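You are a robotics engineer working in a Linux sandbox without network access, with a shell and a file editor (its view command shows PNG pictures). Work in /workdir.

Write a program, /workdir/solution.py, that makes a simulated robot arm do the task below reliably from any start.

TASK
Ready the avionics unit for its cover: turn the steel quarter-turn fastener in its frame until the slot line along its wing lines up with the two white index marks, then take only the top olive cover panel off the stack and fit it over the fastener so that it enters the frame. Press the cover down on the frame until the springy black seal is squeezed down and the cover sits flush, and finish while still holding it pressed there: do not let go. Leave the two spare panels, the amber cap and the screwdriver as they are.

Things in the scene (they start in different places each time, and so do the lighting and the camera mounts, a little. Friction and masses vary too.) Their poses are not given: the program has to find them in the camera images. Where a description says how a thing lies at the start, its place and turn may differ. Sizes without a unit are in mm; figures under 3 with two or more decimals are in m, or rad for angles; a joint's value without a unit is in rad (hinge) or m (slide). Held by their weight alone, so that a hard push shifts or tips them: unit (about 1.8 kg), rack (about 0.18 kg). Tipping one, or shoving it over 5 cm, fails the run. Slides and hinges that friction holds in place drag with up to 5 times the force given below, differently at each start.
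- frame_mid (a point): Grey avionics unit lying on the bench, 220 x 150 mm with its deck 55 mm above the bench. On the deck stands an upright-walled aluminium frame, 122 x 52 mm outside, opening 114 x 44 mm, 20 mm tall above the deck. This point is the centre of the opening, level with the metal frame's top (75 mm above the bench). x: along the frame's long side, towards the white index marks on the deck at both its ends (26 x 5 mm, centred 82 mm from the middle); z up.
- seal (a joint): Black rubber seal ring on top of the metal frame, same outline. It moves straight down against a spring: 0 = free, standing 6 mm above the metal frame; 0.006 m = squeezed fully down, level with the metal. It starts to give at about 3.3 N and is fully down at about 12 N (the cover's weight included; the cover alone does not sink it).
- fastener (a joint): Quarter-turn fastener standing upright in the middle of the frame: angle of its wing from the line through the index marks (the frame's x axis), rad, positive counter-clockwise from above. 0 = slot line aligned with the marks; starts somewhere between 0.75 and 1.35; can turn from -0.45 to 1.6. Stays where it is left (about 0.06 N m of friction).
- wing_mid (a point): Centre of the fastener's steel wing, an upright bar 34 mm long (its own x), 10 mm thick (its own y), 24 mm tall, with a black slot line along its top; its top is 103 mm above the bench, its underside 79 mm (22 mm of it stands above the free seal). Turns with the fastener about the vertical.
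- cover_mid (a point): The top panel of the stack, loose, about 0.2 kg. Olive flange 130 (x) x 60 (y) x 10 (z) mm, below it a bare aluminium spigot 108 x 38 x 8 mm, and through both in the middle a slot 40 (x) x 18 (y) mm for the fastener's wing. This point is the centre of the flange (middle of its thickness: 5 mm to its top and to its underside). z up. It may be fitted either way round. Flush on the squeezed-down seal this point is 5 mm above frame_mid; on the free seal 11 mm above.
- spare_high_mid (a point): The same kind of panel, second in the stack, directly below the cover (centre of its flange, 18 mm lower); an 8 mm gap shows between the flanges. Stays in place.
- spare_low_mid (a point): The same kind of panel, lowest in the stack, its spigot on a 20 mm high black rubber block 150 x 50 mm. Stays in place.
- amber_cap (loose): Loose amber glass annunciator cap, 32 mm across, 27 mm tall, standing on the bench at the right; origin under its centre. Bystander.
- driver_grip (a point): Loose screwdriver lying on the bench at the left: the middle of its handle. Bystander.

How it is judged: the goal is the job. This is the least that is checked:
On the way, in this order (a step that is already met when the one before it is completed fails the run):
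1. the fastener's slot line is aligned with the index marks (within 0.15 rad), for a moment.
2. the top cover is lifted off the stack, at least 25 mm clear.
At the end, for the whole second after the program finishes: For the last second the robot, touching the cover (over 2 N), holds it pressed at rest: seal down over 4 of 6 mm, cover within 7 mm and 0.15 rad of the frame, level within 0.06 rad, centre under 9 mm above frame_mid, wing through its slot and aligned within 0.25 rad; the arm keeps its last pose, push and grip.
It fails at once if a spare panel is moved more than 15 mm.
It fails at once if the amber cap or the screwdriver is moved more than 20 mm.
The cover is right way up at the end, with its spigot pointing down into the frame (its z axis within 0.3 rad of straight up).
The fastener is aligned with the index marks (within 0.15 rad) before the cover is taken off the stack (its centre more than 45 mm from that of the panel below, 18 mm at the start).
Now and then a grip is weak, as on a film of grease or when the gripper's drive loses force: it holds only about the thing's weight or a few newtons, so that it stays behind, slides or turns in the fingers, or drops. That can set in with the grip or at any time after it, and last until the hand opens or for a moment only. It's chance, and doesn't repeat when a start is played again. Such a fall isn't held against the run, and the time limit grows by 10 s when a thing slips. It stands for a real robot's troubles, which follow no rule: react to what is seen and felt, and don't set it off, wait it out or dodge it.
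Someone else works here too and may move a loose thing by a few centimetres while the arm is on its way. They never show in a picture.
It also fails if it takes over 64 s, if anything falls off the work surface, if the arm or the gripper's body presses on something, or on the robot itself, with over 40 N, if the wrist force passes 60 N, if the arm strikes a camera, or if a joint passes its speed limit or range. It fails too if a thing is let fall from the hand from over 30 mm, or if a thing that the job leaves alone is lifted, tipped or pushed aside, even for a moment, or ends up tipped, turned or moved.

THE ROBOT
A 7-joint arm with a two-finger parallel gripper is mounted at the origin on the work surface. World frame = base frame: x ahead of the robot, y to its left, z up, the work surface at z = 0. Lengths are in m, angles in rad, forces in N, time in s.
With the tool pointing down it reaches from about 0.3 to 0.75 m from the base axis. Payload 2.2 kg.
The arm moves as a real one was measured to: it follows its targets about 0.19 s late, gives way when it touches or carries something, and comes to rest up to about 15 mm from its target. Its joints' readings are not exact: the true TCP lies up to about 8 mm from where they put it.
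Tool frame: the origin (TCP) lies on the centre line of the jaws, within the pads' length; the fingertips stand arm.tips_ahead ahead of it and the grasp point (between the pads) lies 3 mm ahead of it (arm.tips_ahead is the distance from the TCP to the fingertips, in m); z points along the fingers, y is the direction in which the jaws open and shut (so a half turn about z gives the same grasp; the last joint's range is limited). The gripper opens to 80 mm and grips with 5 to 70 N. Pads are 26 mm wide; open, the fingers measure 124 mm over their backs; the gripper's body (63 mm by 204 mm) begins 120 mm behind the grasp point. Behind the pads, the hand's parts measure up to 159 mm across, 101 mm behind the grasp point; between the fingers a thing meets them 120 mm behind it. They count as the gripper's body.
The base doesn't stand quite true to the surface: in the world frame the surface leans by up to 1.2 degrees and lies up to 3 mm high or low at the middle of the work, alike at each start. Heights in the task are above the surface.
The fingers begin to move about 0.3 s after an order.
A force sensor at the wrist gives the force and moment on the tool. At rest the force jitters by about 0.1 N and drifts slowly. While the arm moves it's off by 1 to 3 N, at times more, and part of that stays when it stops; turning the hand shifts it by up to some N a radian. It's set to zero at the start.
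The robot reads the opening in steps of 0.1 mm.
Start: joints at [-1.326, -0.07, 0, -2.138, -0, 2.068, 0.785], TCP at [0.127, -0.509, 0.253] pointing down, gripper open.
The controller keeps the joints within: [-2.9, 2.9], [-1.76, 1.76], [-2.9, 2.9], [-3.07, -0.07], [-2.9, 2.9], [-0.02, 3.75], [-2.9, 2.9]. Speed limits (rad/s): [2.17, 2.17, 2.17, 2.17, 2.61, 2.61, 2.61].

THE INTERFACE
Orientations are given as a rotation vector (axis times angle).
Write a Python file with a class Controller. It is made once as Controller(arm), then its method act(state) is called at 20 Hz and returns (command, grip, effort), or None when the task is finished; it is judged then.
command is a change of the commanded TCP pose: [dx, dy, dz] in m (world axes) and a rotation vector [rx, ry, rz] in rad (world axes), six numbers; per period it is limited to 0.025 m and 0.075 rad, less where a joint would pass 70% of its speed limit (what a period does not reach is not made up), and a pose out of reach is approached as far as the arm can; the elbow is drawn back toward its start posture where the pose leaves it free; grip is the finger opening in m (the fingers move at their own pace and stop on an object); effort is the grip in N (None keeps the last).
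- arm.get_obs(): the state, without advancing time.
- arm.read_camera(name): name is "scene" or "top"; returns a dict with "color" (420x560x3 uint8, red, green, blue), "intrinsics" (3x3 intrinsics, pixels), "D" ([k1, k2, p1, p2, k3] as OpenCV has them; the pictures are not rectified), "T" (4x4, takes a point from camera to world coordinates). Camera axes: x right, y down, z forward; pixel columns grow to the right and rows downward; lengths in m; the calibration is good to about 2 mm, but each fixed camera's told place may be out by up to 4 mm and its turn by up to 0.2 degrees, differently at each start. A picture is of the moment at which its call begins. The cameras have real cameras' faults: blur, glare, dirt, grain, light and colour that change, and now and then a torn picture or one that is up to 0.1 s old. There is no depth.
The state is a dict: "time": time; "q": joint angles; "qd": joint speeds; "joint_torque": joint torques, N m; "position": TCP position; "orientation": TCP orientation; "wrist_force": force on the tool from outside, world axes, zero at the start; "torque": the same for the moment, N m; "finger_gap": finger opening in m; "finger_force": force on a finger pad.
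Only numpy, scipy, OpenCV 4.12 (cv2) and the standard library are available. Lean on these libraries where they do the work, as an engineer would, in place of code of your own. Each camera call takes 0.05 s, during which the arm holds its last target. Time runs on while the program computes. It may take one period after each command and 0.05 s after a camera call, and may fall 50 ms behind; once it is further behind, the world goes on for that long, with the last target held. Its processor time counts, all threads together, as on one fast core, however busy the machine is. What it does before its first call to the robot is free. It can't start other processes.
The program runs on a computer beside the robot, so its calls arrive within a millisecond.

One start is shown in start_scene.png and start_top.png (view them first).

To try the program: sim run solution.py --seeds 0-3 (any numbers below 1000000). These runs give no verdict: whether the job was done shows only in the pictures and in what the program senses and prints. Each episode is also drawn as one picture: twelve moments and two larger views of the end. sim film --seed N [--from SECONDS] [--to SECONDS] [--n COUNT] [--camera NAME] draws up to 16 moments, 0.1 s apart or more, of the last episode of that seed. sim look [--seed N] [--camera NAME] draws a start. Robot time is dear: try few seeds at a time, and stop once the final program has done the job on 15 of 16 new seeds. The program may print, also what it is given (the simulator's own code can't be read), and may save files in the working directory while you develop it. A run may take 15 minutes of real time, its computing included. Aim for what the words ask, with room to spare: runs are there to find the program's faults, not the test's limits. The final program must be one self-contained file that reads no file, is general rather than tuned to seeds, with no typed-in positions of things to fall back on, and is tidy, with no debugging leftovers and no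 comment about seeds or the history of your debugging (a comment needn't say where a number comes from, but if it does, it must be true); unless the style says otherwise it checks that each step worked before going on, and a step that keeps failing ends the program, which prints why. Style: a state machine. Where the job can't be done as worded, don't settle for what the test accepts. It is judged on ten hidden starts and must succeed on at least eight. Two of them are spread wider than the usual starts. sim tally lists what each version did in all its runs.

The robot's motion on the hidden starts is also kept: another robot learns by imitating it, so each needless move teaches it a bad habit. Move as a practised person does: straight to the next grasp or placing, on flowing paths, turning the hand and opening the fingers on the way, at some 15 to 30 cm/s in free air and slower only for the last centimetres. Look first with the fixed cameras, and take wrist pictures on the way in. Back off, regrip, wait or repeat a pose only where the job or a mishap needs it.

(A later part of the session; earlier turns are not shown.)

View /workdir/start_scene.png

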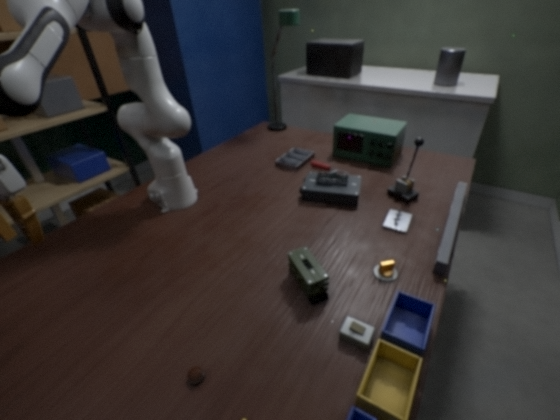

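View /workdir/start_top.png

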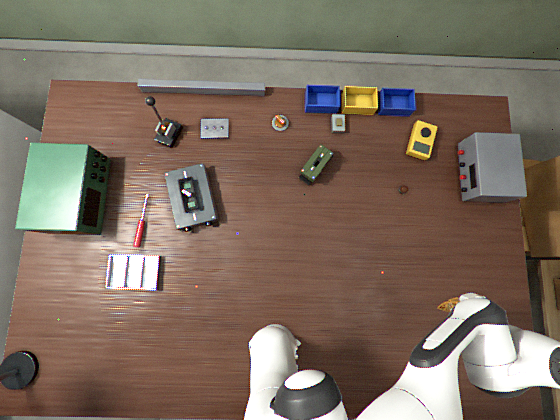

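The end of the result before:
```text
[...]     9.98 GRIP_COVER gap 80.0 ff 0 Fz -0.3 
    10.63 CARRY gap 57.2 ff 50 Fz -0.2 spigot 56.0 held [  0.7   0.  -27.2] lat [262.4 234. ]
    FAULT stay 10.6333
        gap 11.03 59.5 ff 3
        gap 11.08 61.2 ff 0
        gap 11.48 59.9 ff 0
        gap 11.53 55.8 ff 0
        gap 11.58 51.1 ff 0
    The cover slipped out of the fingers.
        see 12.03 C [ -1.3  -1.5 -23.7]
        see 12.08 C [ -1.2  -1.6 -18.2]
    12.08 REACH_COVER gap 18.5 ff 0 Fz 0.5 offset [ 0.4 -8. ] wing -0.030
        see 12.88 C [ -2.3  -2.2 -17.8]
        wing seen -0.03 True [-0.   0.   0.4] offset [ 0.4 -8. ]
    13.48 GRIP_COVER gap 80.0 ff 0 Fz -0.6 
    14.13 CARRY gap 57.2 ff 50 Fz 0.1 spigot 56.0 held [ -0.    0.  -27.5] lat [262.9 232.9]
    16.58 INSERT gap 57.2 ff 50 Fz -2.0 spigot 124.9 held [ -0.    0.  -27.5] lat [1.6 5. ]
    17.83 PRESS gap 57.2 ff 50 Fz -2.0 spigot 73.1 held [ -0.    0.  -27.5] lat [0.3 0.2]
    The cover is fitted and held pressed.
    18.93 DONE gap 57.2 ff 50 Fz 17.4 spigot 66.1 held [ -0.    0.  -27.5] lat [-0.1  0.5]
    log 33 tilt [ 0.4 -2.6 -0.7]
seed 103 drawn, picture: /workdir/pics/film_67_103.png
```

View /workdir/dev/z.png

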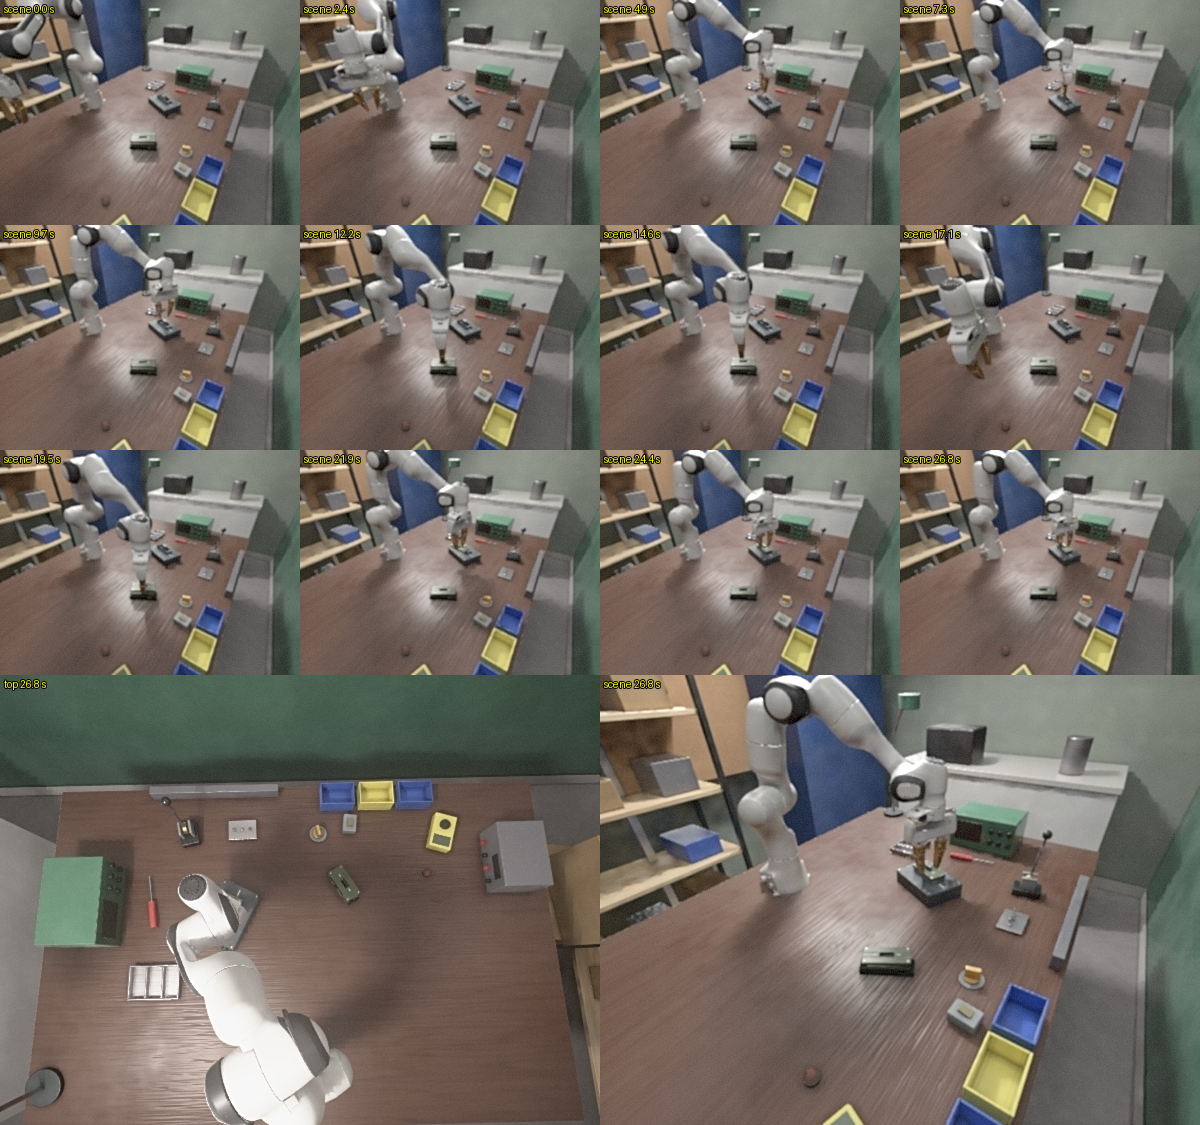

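```bash
cd /workdir; sim run solution.py --seeds 200-207 | grep -v -e printed -e drawn; sim run solution.py --seeds 208-215 | grep -v -e printed -e drawn; sim tally | tail -3; python3 - <<'E'
import cv2,glob,numpy as np
T=[]
for s in range(200,216):
    im=cv2.imread(sorted(glob.glob(f'pics/film_*_{s}.png'))[-1])[675:,600:]
    t=cv2.resize(im[110:350,230:500],None,fx=1.45,fy=1.45,interpolation=cv2.INTER_CUBIC);cv2.putText(t,str(s),(3,15),0,.6,(0,255,255));T.append(t)
cv2.imwrite('dev/z.png',np.vstack([np.hstack(T[i:i+4]) for i in range(0,16,4)]))
E
```

View /workdir/dev/z.png

```text
seed 200: ran (17.43 s, 0.28 s of it while the program computed)
  peaks (forces smoothed over 0.04 s; joint_speed as a share of its limit): {'wrist_N': 16.31, 'joint_speed': 0.39}
    The cover is fitted and held pressed.
seed 201: ran (17.83 s, 0.28 s of it while the program computed)
  peaks (forces smoothed over 0.04 s; joint_speed as a share of its limit): {'wrist_N': 18.13, 'joint_speed': 0.41}
    The cover is fitted and held pressed.
seed 202: ran (17.23 s, 0.28 s of it while the program computed)
  peaks (forces smoothed over 0.04 s; joint_speed as a share of its limit): {'wrist_N': 16.44, 'joint_speed': 0.43}
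    The cover is fitted and held pressed.
seed 203: ran (19.59 s, 0.29 s of it while the program computed)
  peaks (forces smoothed over 0.04 s; joint_speed as a share of its limit): {'wrist_N': 18.02, 'joint_speed': 0.38}; upsets: ['unit was moved 23 mm at 3.9 s']
    The cover is fitted and held pressed.
seed 204: ran (20.12 s, 0.32 s of it while the program computed)
  peaks (forces smoothed over 0.04 s; joint_speed as a share of its limit): {'wrist_N': 18.95, 'joint_speed': 0.41}
    The cover is fitted and held pressed.
seed 205: ran (18.37 s, 0.28 s of it while the program computed)
  peaks (forces smoothed over 0.04 s; joint_speed as a share of its limit): {'wrist_N': 18.15, 'joint_speed': 0.39}; upsets: ['unit was moved 21 mm at 3.6 s']
    The cover is fitted and held pressed.
seed 206: ran (26.35 s, 0.4 s of it while the program computed)
  peaks (forces smoothed over 0.04 s; joint_speed as a share of its limit): {'wrist_N': 18.14, 'joint_speed': 0.41}; upsets: ['unit was moved 22 mm at 4.1 s']
    The cover slipped out of the fingers.
    The cover is fitted and held pressed.
seed 207: ran (19.41 s, 0.31 s of it while the program computed)
  peaks (forces smoothed over 0.04 s; joint_speed as a share of its limit): {'wrist_N': 18.45, 'joint_speed': 0.39}; upsets: ['unit was moved 16 mm at 3.4 s']
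    The cover is fitted and held pressed.
8 run
seed 208: ran (19.39 s, 0.29 s of it while the program computed)
  peaks (forces smoothed over 0.04 s; joint_speed as a share of its limit): {'wrist_N': 17.6, 'joint_speed': 0.42}
    The cover is fitted and held pressed.
seed 209: ran (18.05 s, 0.3 s of it while the program computed)
  peaks (forces smoothed over 0.04 s; joint_speed as a share of its limit): {'wrist_N': 18.83, 'joint_speed': 0.42}
    The cover is fitted and held pressed.
seed 210: ran (19.28 s, 0.28 s of it while the program computed)
  peaks (forces smoothed over 0.04 s; joint_speed as a share of its limit): {'wrist_N': 17.31, 'joint_speed': 0.43}; upsets: ['unit was moved 23 mm at 2.4 s']
    The cover is fitted and held pressed.
seed 211: ran (17.22 s, 0.32 s of it while the program computed)
  peaks (forces smoothed over 0.04 s; joint_speed as a share of its limit): {'wrist_N': 17.93, 'joint_speed': 0.41}; upsets: ['unit was moved 22 mm at 3.2 s']
    The cover is fitted and held pressed.
seed 212: ran (18.98 s, 0.28 s of it while the program computed)
  peaks (forces smoothed over 0.04 s; joint_speed as a share of its limit): {'wrist_N': 18.5, 'joint_speed': 0.4}
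    The cover is fitted and held pressed.
seed 213: ran (17.84 s, 0.29 s of it while the program computed)
  peaks (forces smoothed over 0.04 s; joint_speed as a share of its limit): {'wrist_N': 19.42, 'joint_speed': 0.43}
    The cover is fitted and held pressed.
seed 214: ran (17.11 s, 0.31 s of it while the program computed)
  peaks (forces smoothed over 0.04 s; joint_speed as a share of its limit): {'wrist_N': 17.53, 'joint_speed': 0.44}; upsets: ['unit was moved 24 mm at 3.2 s']
    The cover is fitted and held pressed.
seed 215: ran (19.61 s, 0.31 s of it while the program computed)
  peaks (forces smoothed over 0.04 s; joint_speed as a share of its limit): {'wrist_N': 19.25, 'joint_speed': 0.38}; upsets: ['unit was moved 25 mm at 3.4 s']
    The cover is fitted and held pressed.
8 run
version 18, solution.py: 8 runs, on seeds 100-107; peak wrist force 20 N, highest fall 0 mm, largest shift of a thing to be left alone 0 mm
version 19, dev/run.py: 2 runs, on seeds 102-103; peak wrist force 18 N, highest fall 0 mm, largest shift of a thing to be left alone 0 mm
version 20, solution.py as it stands: 16 runs, on seeds 200-215; peak wrist force 19 N, highest fall 0 mm, largest shift of a thing to be left alone 0 mm
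```

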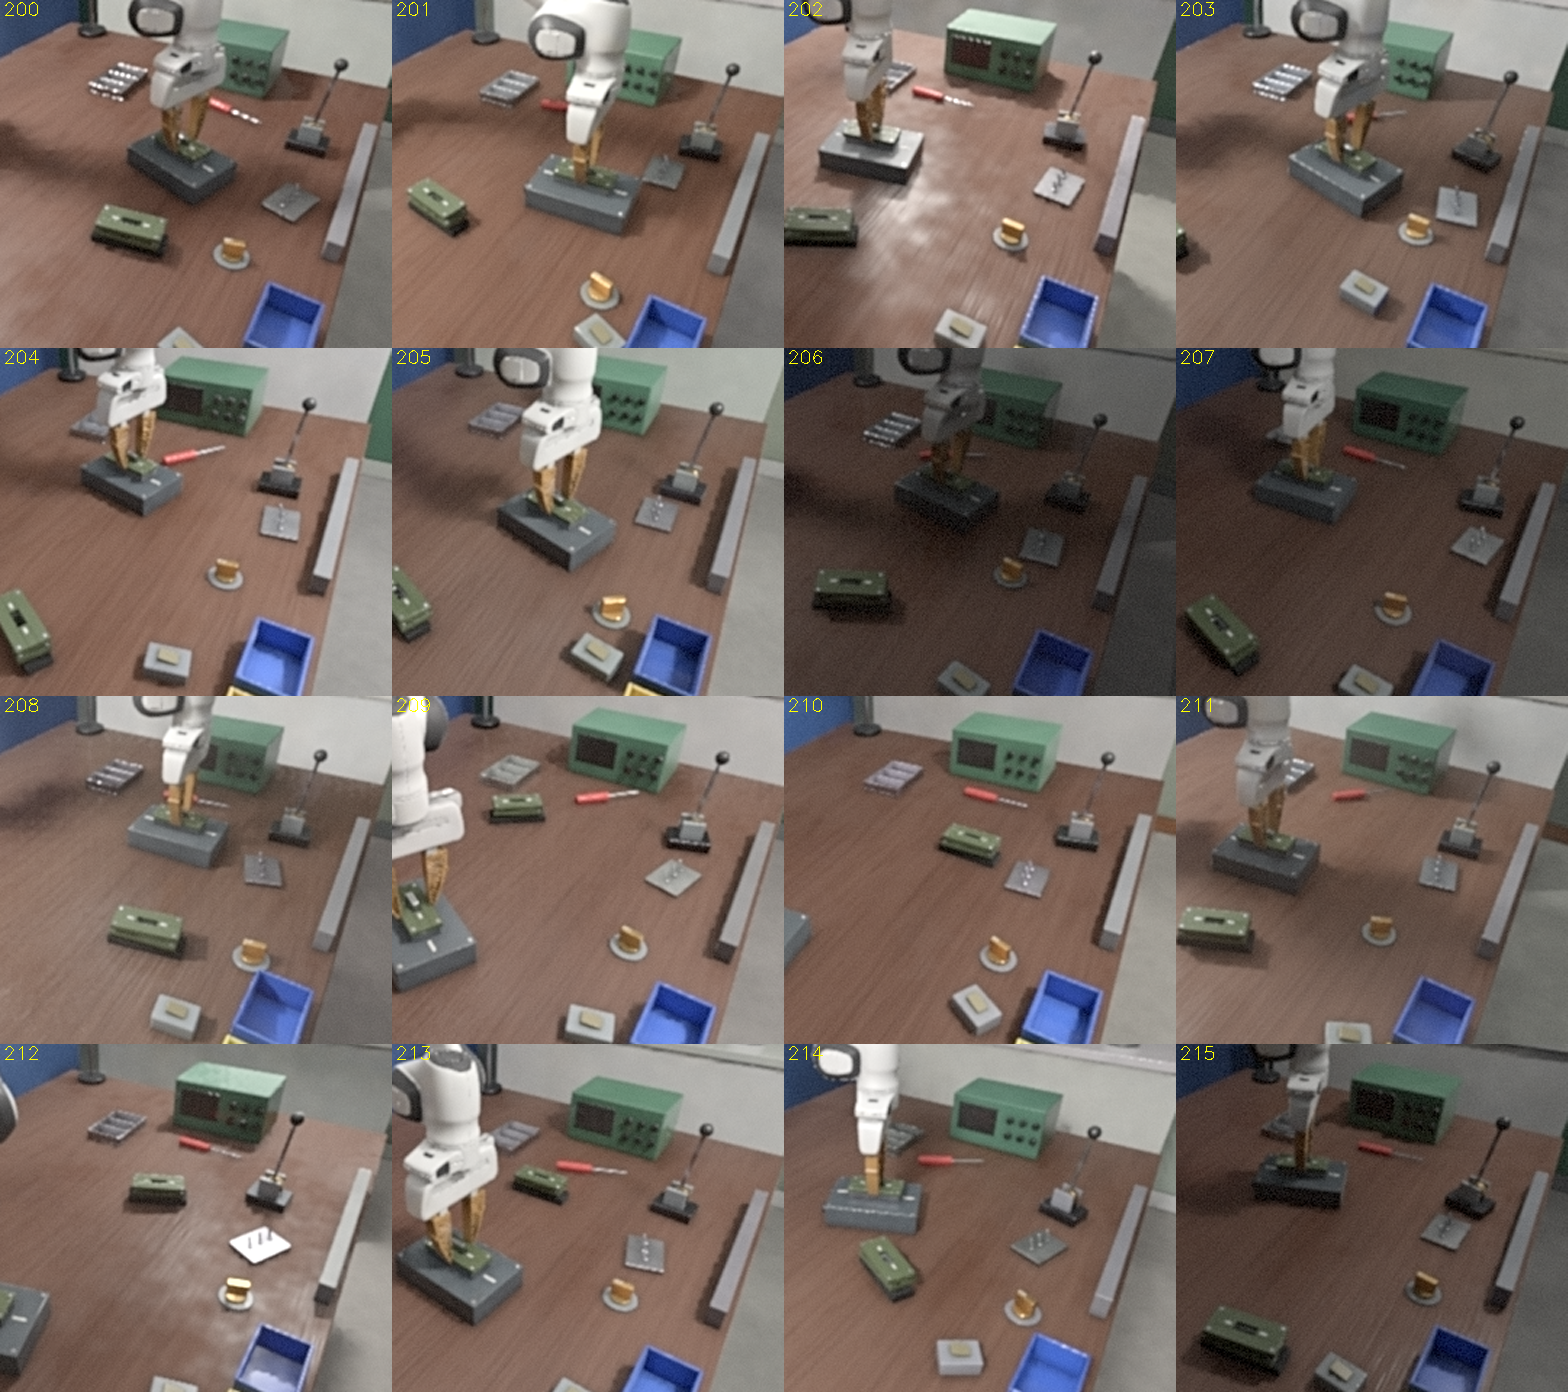

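```bash
cd /workdir; python3 - <<'E'
import cv2,glob,numpy as np
cv2.imwrite('dev/z.png',np.hstack([cv2.imread(sorted(glob.glob(f'pics/film_*_{s}.png'))[-1])[675:,600:] for s in(210,212)]))
E
sed -n '1,/the job$/p' solution.py; grep -n -i -e seed -e 'open(' -e debug solution.py
```

View /workdir/dev/z.png

```text
"""Align the quarter-turn fastener, then fit the top cover of the stack and hold it pressed.

The top camera locates the unit and the cover; the scene camera keeps watch on them while the arm
hides them from above. Gripping the wing ties the camera's frame to the arm's. A state machine
(see State and Controller) runs the job. Units are m, rad, N and s unless marked otherwise.
"""
from collections import Counter
from enum import Enum

import cv2
import numpy as np
from scipy.spatial.transform import Rotation
from scipy.special import ndtr

cv2.setNumThreads(1)

PERIOD = 0.05

# Heights above the bench, and sizes of the parts.
DECK_TOP, FRAME_TOP, SEAL_TOP, WING_TOP, STACK_TOP = 0.055, 0.075, 0.081, 0.103, 0.074
FLANGE_DEPTH, SPIGOT_DEPTH = 0.010, 0.008
PANEL_DEPTH = FLANGE_DEPTH + SPIGOT_DEPTH
COVER_WIDTH, WING_WIDTH, PAD_WIDTH = 0.060, 0.010, 0.026

# The bench's lean against the robot's base, calibrated by touching parts of known height.
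BENCH_LEVEL, BENCH_SLOPE = 0.00927, np.array([-0.01286, -0.01357])
HAND_TILT = np.array([BENCH_SLOPE[1], -BENCH_SLOPE[0]])

# How far the arm's readings lie outward and to the left of the true TCP: (at zero reach, per metre),
# calibrated by setting a panel down under the top camera.
OUTWARD_ERROR, LEFTWARD_ERROR = (0.0033, 0.0037), (0.0036, -0.0128)

# Centre and half size of the part of the bench within the arm's reach.
WORK_CENTRE, WORK_HALF = np.array([0.53, 0.0]), np.array([0.25, 0.48])


def bench(xy):
    return BENCH_LEVEL + np.asarray(xy) @ BENCH_SLOPE


def as_read(xy):
    """What the arm reads when its TCP is truly at a point."""
    error = np.array([OUTWARD_ERROR, LEFTWARD_ERROR]) @ (1, np.linalg.norm(xy))
    return xy + rot2(np.arctan2(xy[1], xy[0])) @ error


def rot2(angle):
    c, s = np.cos(angle), np.sin(angle)
    return np.array([[c, -s], [s, c]])


def fold(angle):
    """The angle up to half turns, which change neither a grasp nor the look of a part."""
    return (angle + np.pi / 2) % np.pi - np.pi / 2


# ---------------------------------------------------------------- arm

# Modified DH rows (a, d, sine of alpha), and distances from the last joint's origin.
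LINKS = [(0, 0.333, 0), (0, 0, -1), (0, 0.316, 1), (0.0825, 0, 1),
         (-0.0825, 0.384, -1), (0, 0, 1), (0.088, 0, 1)]
FLANGE, TCP = 0.107, 0.2903


def joint_frames(q):
    frames, frame = [], np.eye(4)
    for (a, d, sa), c, s in zip(LINKS, np.cos(q), np.sin(q)):
        ca = 1 - abs(sa)
        frame = frame @ [[c, -s, 0, a], [s * ca, c * ca, -sa, -d * sa],
                         [s * sa, c * sa, ca, d * ca], [0, 0, 0, 1]]
        frames.append(frame)
    return np.array(frames)


def jacobian(frames, reach):
    axes, origins = frames[:, :3, 2], frames[:, :3, 3]
    return np.hstack([np.cross(axes, origins[-1] + reach * axes[-1] - origins), axes]).T


def hand_pose(state):
    """The TCP as (x, y, z, tilt about x, tilt about y, yaw)."""
    m = Rotation.from_rotvec(state["orientation"]).as_matrix()
    return np.array([*state["position"], m[1, 2], -m[0, 2], np.arctan2(m[1, 0], m[0, 0])])


def hand_rotation(pose):
    return Rotation.from_rotvec([pose[3], pose[4], 0]) * Rotation.from_euler("xz", [np.pi, pose[5]])


class Path:
    """Planned (x, y, z, yaw) over time: a sum of smooth strokes, which blend where they overlap."""

    def __init__(self, start):
        self.start, self.strokes = np.array(start, float), []

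    def add(self, change, begin, duration):
        self.strokes.append((np.array(change, float), begin, duration))

    def at(self, time):
        pose = self.start.copy()
        for change, begin, duration in self.strokes:
            if time > begin:
                pose += change * (1 - np.cos(np.pi * min(1, (time - begin) / duration))) / 2
        return pose

    @property
    def goal(self):
        return self.at(np.inf)

    @property
    def end(self):
        return max((begin + duration for _, begin, duration in self.strokes), default=0)


class Servo:
    """Makes the soft, sticky arm follow a path: model feed-forward plus gentle feedback."""

    DELAY = 0.16
    JOINT_STIFFNESS, TOOL_STIFFNESS = np.diag([40, 30, 50, 25, 35, 25, 10]), np.repeat([400, 15], 3)
    JOINT_DAMPING, TOOL_DAMPING = np.diag([4, 6, 5, 5, 3, 2, 1]), np.repeat([37, 2], 3)
    JOINT_INERTIA, TOOL_INERTIA = np.diag([0.6, 0.35, 0.45, 0.11, 0.04, 0.04, 0.04]), np.repeat([3.8, 0], 3)
    FRICTION = np.array([0.76, 0.98, 0.56, 0.88, 1.07, 0.53, 0.35])
    JOINT_STEP = 0.64 * PERIOD * np.array([2.17] * 4 + [2.61] * 3)
    ERROR_SCALE = np.repeat([0.004, 0.02], 3)

    def __init__(self, state):
        self.commanded = hand_pose(state)
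        self.bias, self.friction = np.zeros(7), np.zeros(7)
        self.steer()

    def steer(self, free=(), blocked=(), force=(0, 0, 0)):
        """Set the axes that get no feedback, those that get no integral action, and a force to exert."""
        self.free, self.blocked, self.force = list(free), list(blocked), np.array(force, float)

    def command(self, state, path):
        """The next step of the commanded TCP pose."""
        def wanted(ago):
            return np.insert(path.at(state["time"] - ago), 3, HAND_TILT)

        q, frames = state["q"], joint_frames(state["q"])
        jac, flange = jacobian(frames, TCP), jacobian(frames, FLANGE)
        inverse = np.linalg.pinv(jac)
        stiffness = self.JOINT_STIFFNESS + flange.T * self.TOOL_STIFFNESS @ flange
        damping = self.JOINT_DAMPING + flange.T * self.TOOL_DAMPING @ flange
        inertia = self.JOINT_INERTIA + flange.T * self.TOOL_INERTIA @ flange

        now, before, earlier = wanted(0), wanted(PERIOD), wanted(2 * PERIOD)
        elbow_drift = -0.72 * q[2] * (np.eye(7) - inverse @ jac)[2]
        speed = inverse @ (now - before) / PERIOD + elbow_drift
        acceleration = inverse @ (now - 2 * before + earlier) / PERIOD ** 2
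        error = wanted(self.DELAY) - hand_pose(state)
        error[5] = (error[5] + np.pi) % (2 * np.pi) - np.pi
        error[self.free] = 0

        sliding = np.tanh((speed + 2.8 * inverse @ error) / 0.007)
        self.friction += 0.42 * (self.FRICTION * sliding - self.friction)
        lasting = error.copy()
        lasting[self.blocked] = 0
        self.bias += 1.8 * PERIOD * stiffness @ inverse @ lasting / max(1, np.abs(lasting / self.ERROR_SCALE).max())
        torque = self.friction + self.bias + 0.72 * damping @ speed + inertia @ acceleration + self.force @ jac[:3]
        step = now + 0.5 * error + jac @ np.linalg.solve(stiffness, torque) - self.commanded
        step[:3] /= max(1, np.linalg.norm(step[:3]) / 0.024)
        step[3:] /= max(1, np.linalg.norm(step[3:]) / 0.073)
        step /= max(1, np.abs(inverse @ step / self.JOINT_STEP).max())
        turn = hand_rotation(self.commanded + step) * hand_rotation(self.commanded).inv()
        self.commanded = self.commanded + step
        return np.concatenate([step[:3], turn.as_rotvec()])


# ---------------------------------------------------------------- vision

# Top faces as mirrored rectangles in mm: (x, y, half length, half width, colour).
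WOOD, GREY, OLIVE = (130, 90, 72), (120, 130, 135), (130, 155, 95)
GREEN, BLACK, WHITE = (100, 160, 120), (30, 32, 30), (255, 255, 255)
UNIT_FACE = [(0, 0, 110, 75, GREY), (0, 0, 61, 26, BLACK), (36, 0, 11, 14, GREEN),
             (82, 0, 13, 2.5, WHITE), (100, 65, 3.5, 3.5, WHITE)]
COVER_FACE = [(0, 0, 65, 30, OLIVE), (0, 0, 20, 9, BLACK),
              (32, 0, 7, 2.5, WHITE), (57, 23, 2.5, 2.5, WHITE)]
COARSE, FINE = 0.005, 0.002


def grid(half, step):
    nx, ny = np.round(np.asarray(half) / step)
    return np.stack(np.meshgrid(np.arange(-nx, nx + 1), np.arange(-ny, ny + 1)), -1) * step


def lay(points, pose, height):
    """World points of a flat grid laid at pose (x, y, yaw) and a height above the bench."""
    xy = points @ rot2(pose[2]).T + pose[:2]
    return np.dstack([xy, height + bench(xy)])


def moved(pose, change):
    """A pose (x, y, yaw) after a change given in its own axes."""
    return pose + np.append(rot2(pose[2]) @ change[:2], change[2])


def apart(pose, other):
    """How far two poses (x, y, yaw) differ, a turn counting by its effect 60 mm from the middle."""
    return np.linalg.norm(np.append(pose[:2] - other[:2], 0.06 * fold(pose[2] - other[2])))


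def paint(points, patches, ground, blur):
    image = np.zeros(points.shape[:2] + (3,)) + ground
    for x, y, hx, hy, colour in patches:
        d = np.abs(points) * 1000 - (x, y)
        share = np.prod(ndtr((d + (hx, hy)) / blur) - ndtr((d - (hx, hy)) / blur), -1)
        image += share[..., None] * (colour - image)
    return image.astype(np.float32)


def detail(image, weight, sigma):
    """The image less its local mean; pixels of zero weight take no part and come out as zero."""
    mean = cv2.GaussianBlur(image * weight, (0, 0), sigma) / (cv2.GaussianBlur(weight, (0, 0), sigma) + 1e-6)
    return (image - mean) * weight


def features(rgb, weight):
    """Contrast in brightness and hue, which changes little with the lighting."""
    r, g, b = cv2.split(cv2.log(cv2.GaussianBlur(rgb, (0, 0), 0.7) + 15))
    return cv2.merge([detail(g, weight, 4), detail(2 * (g - r), weight, 6), detail(g - b, weight, 6)])


def arm_capsules(q, holding):
    """The arm, hand and any held cover as (end, end, radius), generously sized."""
    frames = joint_frames(q)
    origin = frames[:, :3, 3]
    along, across, ahead = (frames[6, :3, :3] @ Rotation.from_euler("z", -np.pi / 4).as_matrix()).T
    palm, tips = origin[6] + 0.15 * ahead, origin[6] + (TCP + 0.015) * ahead
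    capsules = [(origin[i], origin[j], 0.085) for i, j in ((1, 2), (2, 3), (3, 4))]
    capsules += [(origin[4], origin[6], 0.07), (origin[6] - 0.03 * ahead, palm, 0.06),
                 (palm - 0.075 * across, palm + 0.075 * across, 0.052)]
    capsules += [(palm + side * across, tips + 0.7 * side * across, 0.026) for side in (-0.05, 0, 0.05)]
    if holding:
        capsules.append((tips - 0.05 * along, tips + 0.05 * along, 0.042))
    return capsules


class Picture:
    """A camera picture that is sampled at world points, with a mask of what the arm leaves in view."""

    def __init__(self, shot, capsules):
        self.colour = shot["color"].astype(np.float32)
        self.grey = cv2.cvtColor(self.colour, cv2.COLOR_RGB2GRAY)
        self.matrix, self.distortion = shot["intrinsics"], shot["D"]
        self.eye, self.axes = shot["T"][:3, 3], shot["T"][:3, :3]
        self.hide(capsules)

    def hide(self, capsules):
        self.clear = np.ones_like(self.grey)
        for *ends, radius in capsules:
            ends = np.array(ends)
            depth = max(0.1, ((ends - self.eye) @ self.axes[:, 2]).min())
            a, b = np.clip(self.pixels(ends), -2000, 2000).astype(int).tolist()
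            cv2.line(self.clear, a, b, 0, int(2 * radius * self.matrix[0, 0] / depth) + 1)

    def pixels(self, points):
        """OpenCV's projection, without the derivatives that make projectPoints too slow here."""
        local = (points - self.eye) @ self.axes
        x, y = local[..., 0] / local[..., 2], local[..., 1] / local[..., 2]
        k1, k2, p1, p2, k3 = self.distortion
        r = np.minimum(x * x + y * y, 1.5)
        radial = 1 + r * (k1 + r * (k2 + r * k3))
        u = x * radial + 2 * p1 * x * y + p2 * (r + 2 * x * x)
        v = y * radial + 2 * p2 * x * y + p1 * (r + 2 * y * y)
        return (np.stack([u, v], -1) * self.matrix.diagonal()[:2] + self.matrix[:2, 2]).astype(np.float32)

    def sample(self, image, points):
        """The image at the world points, and which of them are in view."""
        pixels = self.pixels(points)
        return (cv2.remap(image, pixels, None, cv2.INTER_LINEAR, borderMode=cv2.BORDER_REPLICATE),
                cv2.remap(self.clear, pixels, None, cv2.INTER_NEAREST))


def peak_offset(values, at):
    """Where a parabola through the maximum and its neighbours peaks, relative to that maximum."""
    if not 0 < at < len(values) - 1:
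        return 0.0
    low, mid, high = values[at - 1:at + 2]
    return (high - low) / (2 * (2 * mid - low - high) + 1e-9)


def best_match(image, weight, templates, turns, step):
    """Normalised correlation over the visible pixels, for templates at evenly spaced turns.

    Returns the best score and its (x, y, turn) from the middle of the image.
    """
    power = cv2.matchTemplate((image ** 2).sum(-1), np.float32(templates[0].any(-1)), cv2.TM_CCORR)
    maps = []
    for template in templates:
        energy = (template ** 2).sum(-1)
        shown = np.maximum(cv2.matchTemplate(weight, energy, cv2.TM_CCORR), 0.4 * energy.sum())
        maps.append(cv2.matchTemplate(image, template, cv2.TM_CCORR) / np.sqrt(shown * np.maximum(power, 0.01)))
    maps = np.array(maps)
    k, v, u = np.unravel_index(maps.argmax(), maps.shape)
    cell = np.array([u + peak_offset(maps[k, v], u), v + peak_offset(maps[k, :, u], v)])
    turn = turns[k] + peak_offset(maps.max((1, 2)), k) * (turns[1] - turns[0])
    return maps[k, v, u], np.append((cell - (np.array(maps.shape[:0:-1]) - 1) / 2) * step, turn)


def turned(look, turns, half, step):
    """Templates cut from the middle of a feature image, one for each turn."""
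    points, middle = grid(half, step), np.array(look.shape[1::-1]) // 2
    return [np.atleast_3d(cv2.remap(look, np.float32(points @ rot2(turn) / step + middle), None, cv2.INTER_LINEAR))
            for turn in turns]


class Part:
    """A part known by its top face. Its pose (x, y, yaw) is in the frame of the top camera."""

    ALL_YAWS = np.arange(-13, 14) * np.pi / 24
    SMALL_TURNS, FINE_TURNS = np.linspace(-0.3, 0.3, 7), np.linspace(-0.06, 0.06, 7)
    RANGE = np.array([0.07, 0.07])

    def __init__(self, patches, height, raised=(0, 0)):
        """`raised` is the half size of a middle piece that stands above the face."""
        self.height, self.half = height, np.array(patches[0][2:4]) / 1000
        self.pose = self.quality = self.side_looks = self.side_yaw = None

        self.margin, self.span = self.half + 0.012, np.full(2, np.hypot(*self.half))
        self.surroundings = grid(self.margin + self.RANGE, COARSE)
        drawing = paint(self.surroundings, patches, WOOD, 3)
        look = features(drawing, np.ones_like(drawing[..., 0]))
        disc = np.linalg.norm(grid(self.span, COARSE), axis=-1, keepdims=True) <= self.span[0]
        self.any_looks = [template * disc for template in turned(look, self.ALL_YAWS, self.span, COARSE)]
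        self.near_looks = turned(look, self.SMALL_TURNS, self.margin, COARSE)

        self.points = grid(self.half + 2 * FINE, FINE)
        outward = np.abs(self.points)
        self.flat = np.float32((outward >= raised).any(-1) & (outward < self.half - 0.001).all(-1))
        markings = cv2.cvtColor(paint(self.points, patches[1:], patches[0][4], 2), cv2.COLOR_RGB2GRAY)
        self.fine_looks = turned(detail(markings, self.flat, 5), self.FINE_TURNS, self.half - FINE, FINE)

    def in_view(self, picture, pose):
        return picture.sample(picture.grey, lay(self.points[::4, ::4], pose, self.height))[1].mean()

    def search(self, picture, centre, half):
        """Rough pose of the best likeness in a region."""
        points = lay(grid(half + self.span, COARSE), np.append(centre, 0), self.height)
        colour, weight = picture.sample(picture.colour, points)
        _, change = best_match(features(colour, weight), weight, self.any_looks, self.ALL_YAWS, COARSE)
        return np.append(centre, 0) + change

    def search_near(self, picture, pose, looks):
        colour, weight = picture.sample(picture.colour, lay(self.surroundings, pose, self.height))
        score, change = best_match(features(colour, weight), weight, looks, self.SMALL_TURNS, COARSE)
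        return score, moved(pose, change)

    def sharpen(self, picture, pose):
        """Align the face's markings with the picture: (score, pose); the pose stands if they are unclear."""
        grey, weight = picture.sample(picture.grey, lay(self.points, pose, self.height))
        weight *= self.flat
        image = detail(cv2.GaussianBlur(grey, (0, 0), 0.6), weight, 5)[..., None]
        score, change = best_match(image, weight, self.fine_looks, self.FINE_TURNS, FINE)
        return score, moved(pose, change) if score > 0.3 else pose

    def measure(self, picture, pose):
        """Match outline and colours near a pose, then sharpen it: (score, pose)."""
        rough_score, pose = self.search_near(picture, pose, self.near_looks)
        score, pose = self.sharpen(picture, pose)
        return (rough_score + score) / 2, pose

    def find(self, pictures, centre, half):
        """Locate the part afresh in several top pictures; a faulty picture is outvoted."""
        for first in pictures[:2]:
            rough = self.search(first, centre, half)
            scores, poses = zip(*(self.measure(picture, rough) for picture in pictures))
            quality, pose = np.median(scores), np.median(poses, 0)
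            if quality > 0.35 and np.linalg.norm(pose[:2] - rough[:2]) < 0.01:
                self.pose, self.quality = np.append(pose[:2], fold(pose[2])), quality
                return True
        return False

    def follow_from_top(self, picture):
        """The part's pose near its last one, or None if it is not seen well."""
        if self.in_view(picture, self.pose) < 0.8:
            return None
        score, pose = self.measure(picture, self.pose)
        return pose if score > 0.8 * self.quality and self.in_view(picture, pose) > 0.8 else None

    def remember(self, pictures):
        """Keep the part's look in some scene pictures, to follow it from there."""
        points = lay(self.surroundings, self.pose, self.height)
        colours, weights = zip(*(picture.sample(picture.colour, points) for picture in pictures))
        look = features(np.median(colours, 0), weights[0])
        self.side_looks, self.side_yaw = turned(look, self.SMALL_TURNS, self.margin, COARSE), self.pose[2]

    def follow_from_side(self, picture):
        """The part's pose near its last one, or None if it is not seen well."""
        score, pose = self.search_near(picture, np.append(self.pose[:2], self.side_yaw), self.side_looks)
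        return pose if score > 0.72 and self.in_view(picture, pose) > 0.45 else None


def stray_panels(pictures, stack):
    """Poses, as if at deck height, of panel-sized patches of the stack's colour away from the stack."""
    def hue(points):
        rgb = np.mean([picture.sample(picture.colour, points)[0] for picture in pictures], 0)
        logs = np.log(cv2.GaussianBlur(rgb, (0, 0), 1) + 15)
        return logs[..., [0, 2]] - logs[..., [1]], pictures[0].sample(pictures[0].grey, points)[1] > 0

    hues, visible = hue(lay(grid((0.05, 0.022), 0.004), stack, STACK_TOP - PANEL_DEPTH))
    olive = np.median(hues[visible], 0) if visible.mean() > 0.5 else np.log(np.divide(OLIVE[::2], OLIVE[1]))
    points = lay(grid(WORK_HALF + 0.07, 0.004), np.append(WORK_CENTRE, 0), DECK_TOP)
    hues, visible = hue(points)
    alike = np.uint8(visible & (np.linalg.norm(hues - olive, axis=-1) < 0.4 * np.linalg.norm(olive)))
    alike = cv2.morphologyEx(cv2.morphologyEx(alike, cv2.MORPH_OPEN, None), cv2.MORPH_CLOSE, None, iterations=2)
    for contour in cv2.findContours(alike, cv2.RETR_EXTERNAL, cv2.CHAIN_APPROX_SIMPLE)[0]:
        middle, size, degrees = cv2.minAreaRect(np.float32(points[contour[:, 0, 1], contour[:, 0, 0], :2]))
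        misfit = abs(max(size) - 0.126) + abs(min(size) - 0.056)
        if misfit < 0.04 and np.linalg.norm(middle - stack[:2]) > 0.06:
            yield np.append(middle, fold(np.radians(degrees + 90 * (size[1] > size[0]))))


def wing_angle(picture, unit_pose, limits=(-0.45, 1.6)):
    """The fastener's angle: the turn at which a bright bar best fits the wing's top."""
    points = grid((0.0165, 0.0105), 0.0015)
    bar = np.abs(points[..., 1]) < WING_WIDTH / 2
    angles = np.arange(*limits, 0.03)
    views = [picture.sample(picture.grey, lay(points, unit_pose + (0, 0, a), WING_TOP))[0] for a in angles]
    return angles[np.argmax([view[bar].mean() - view[~bar].mean() for view in views])]


# ---------------------------------------------------------------- the job
```

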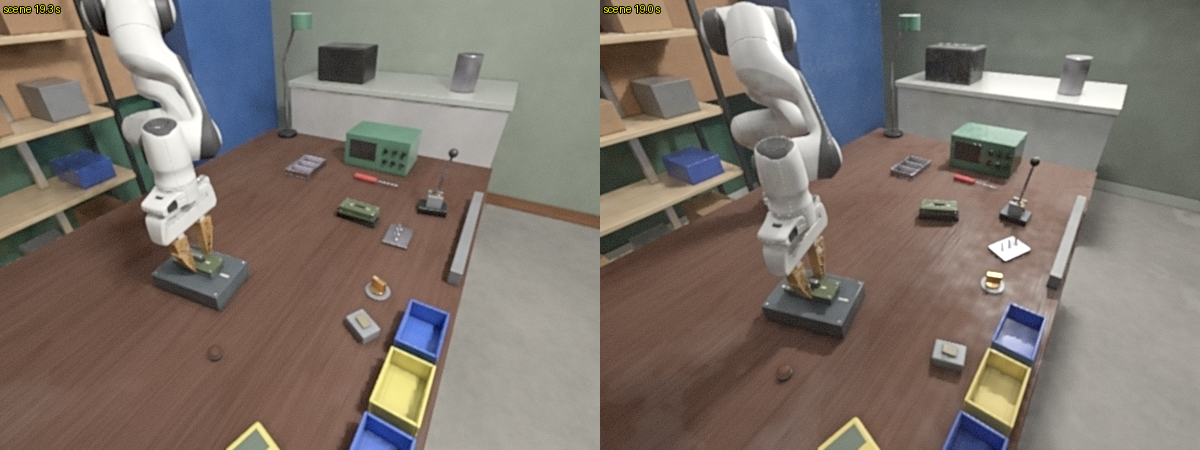

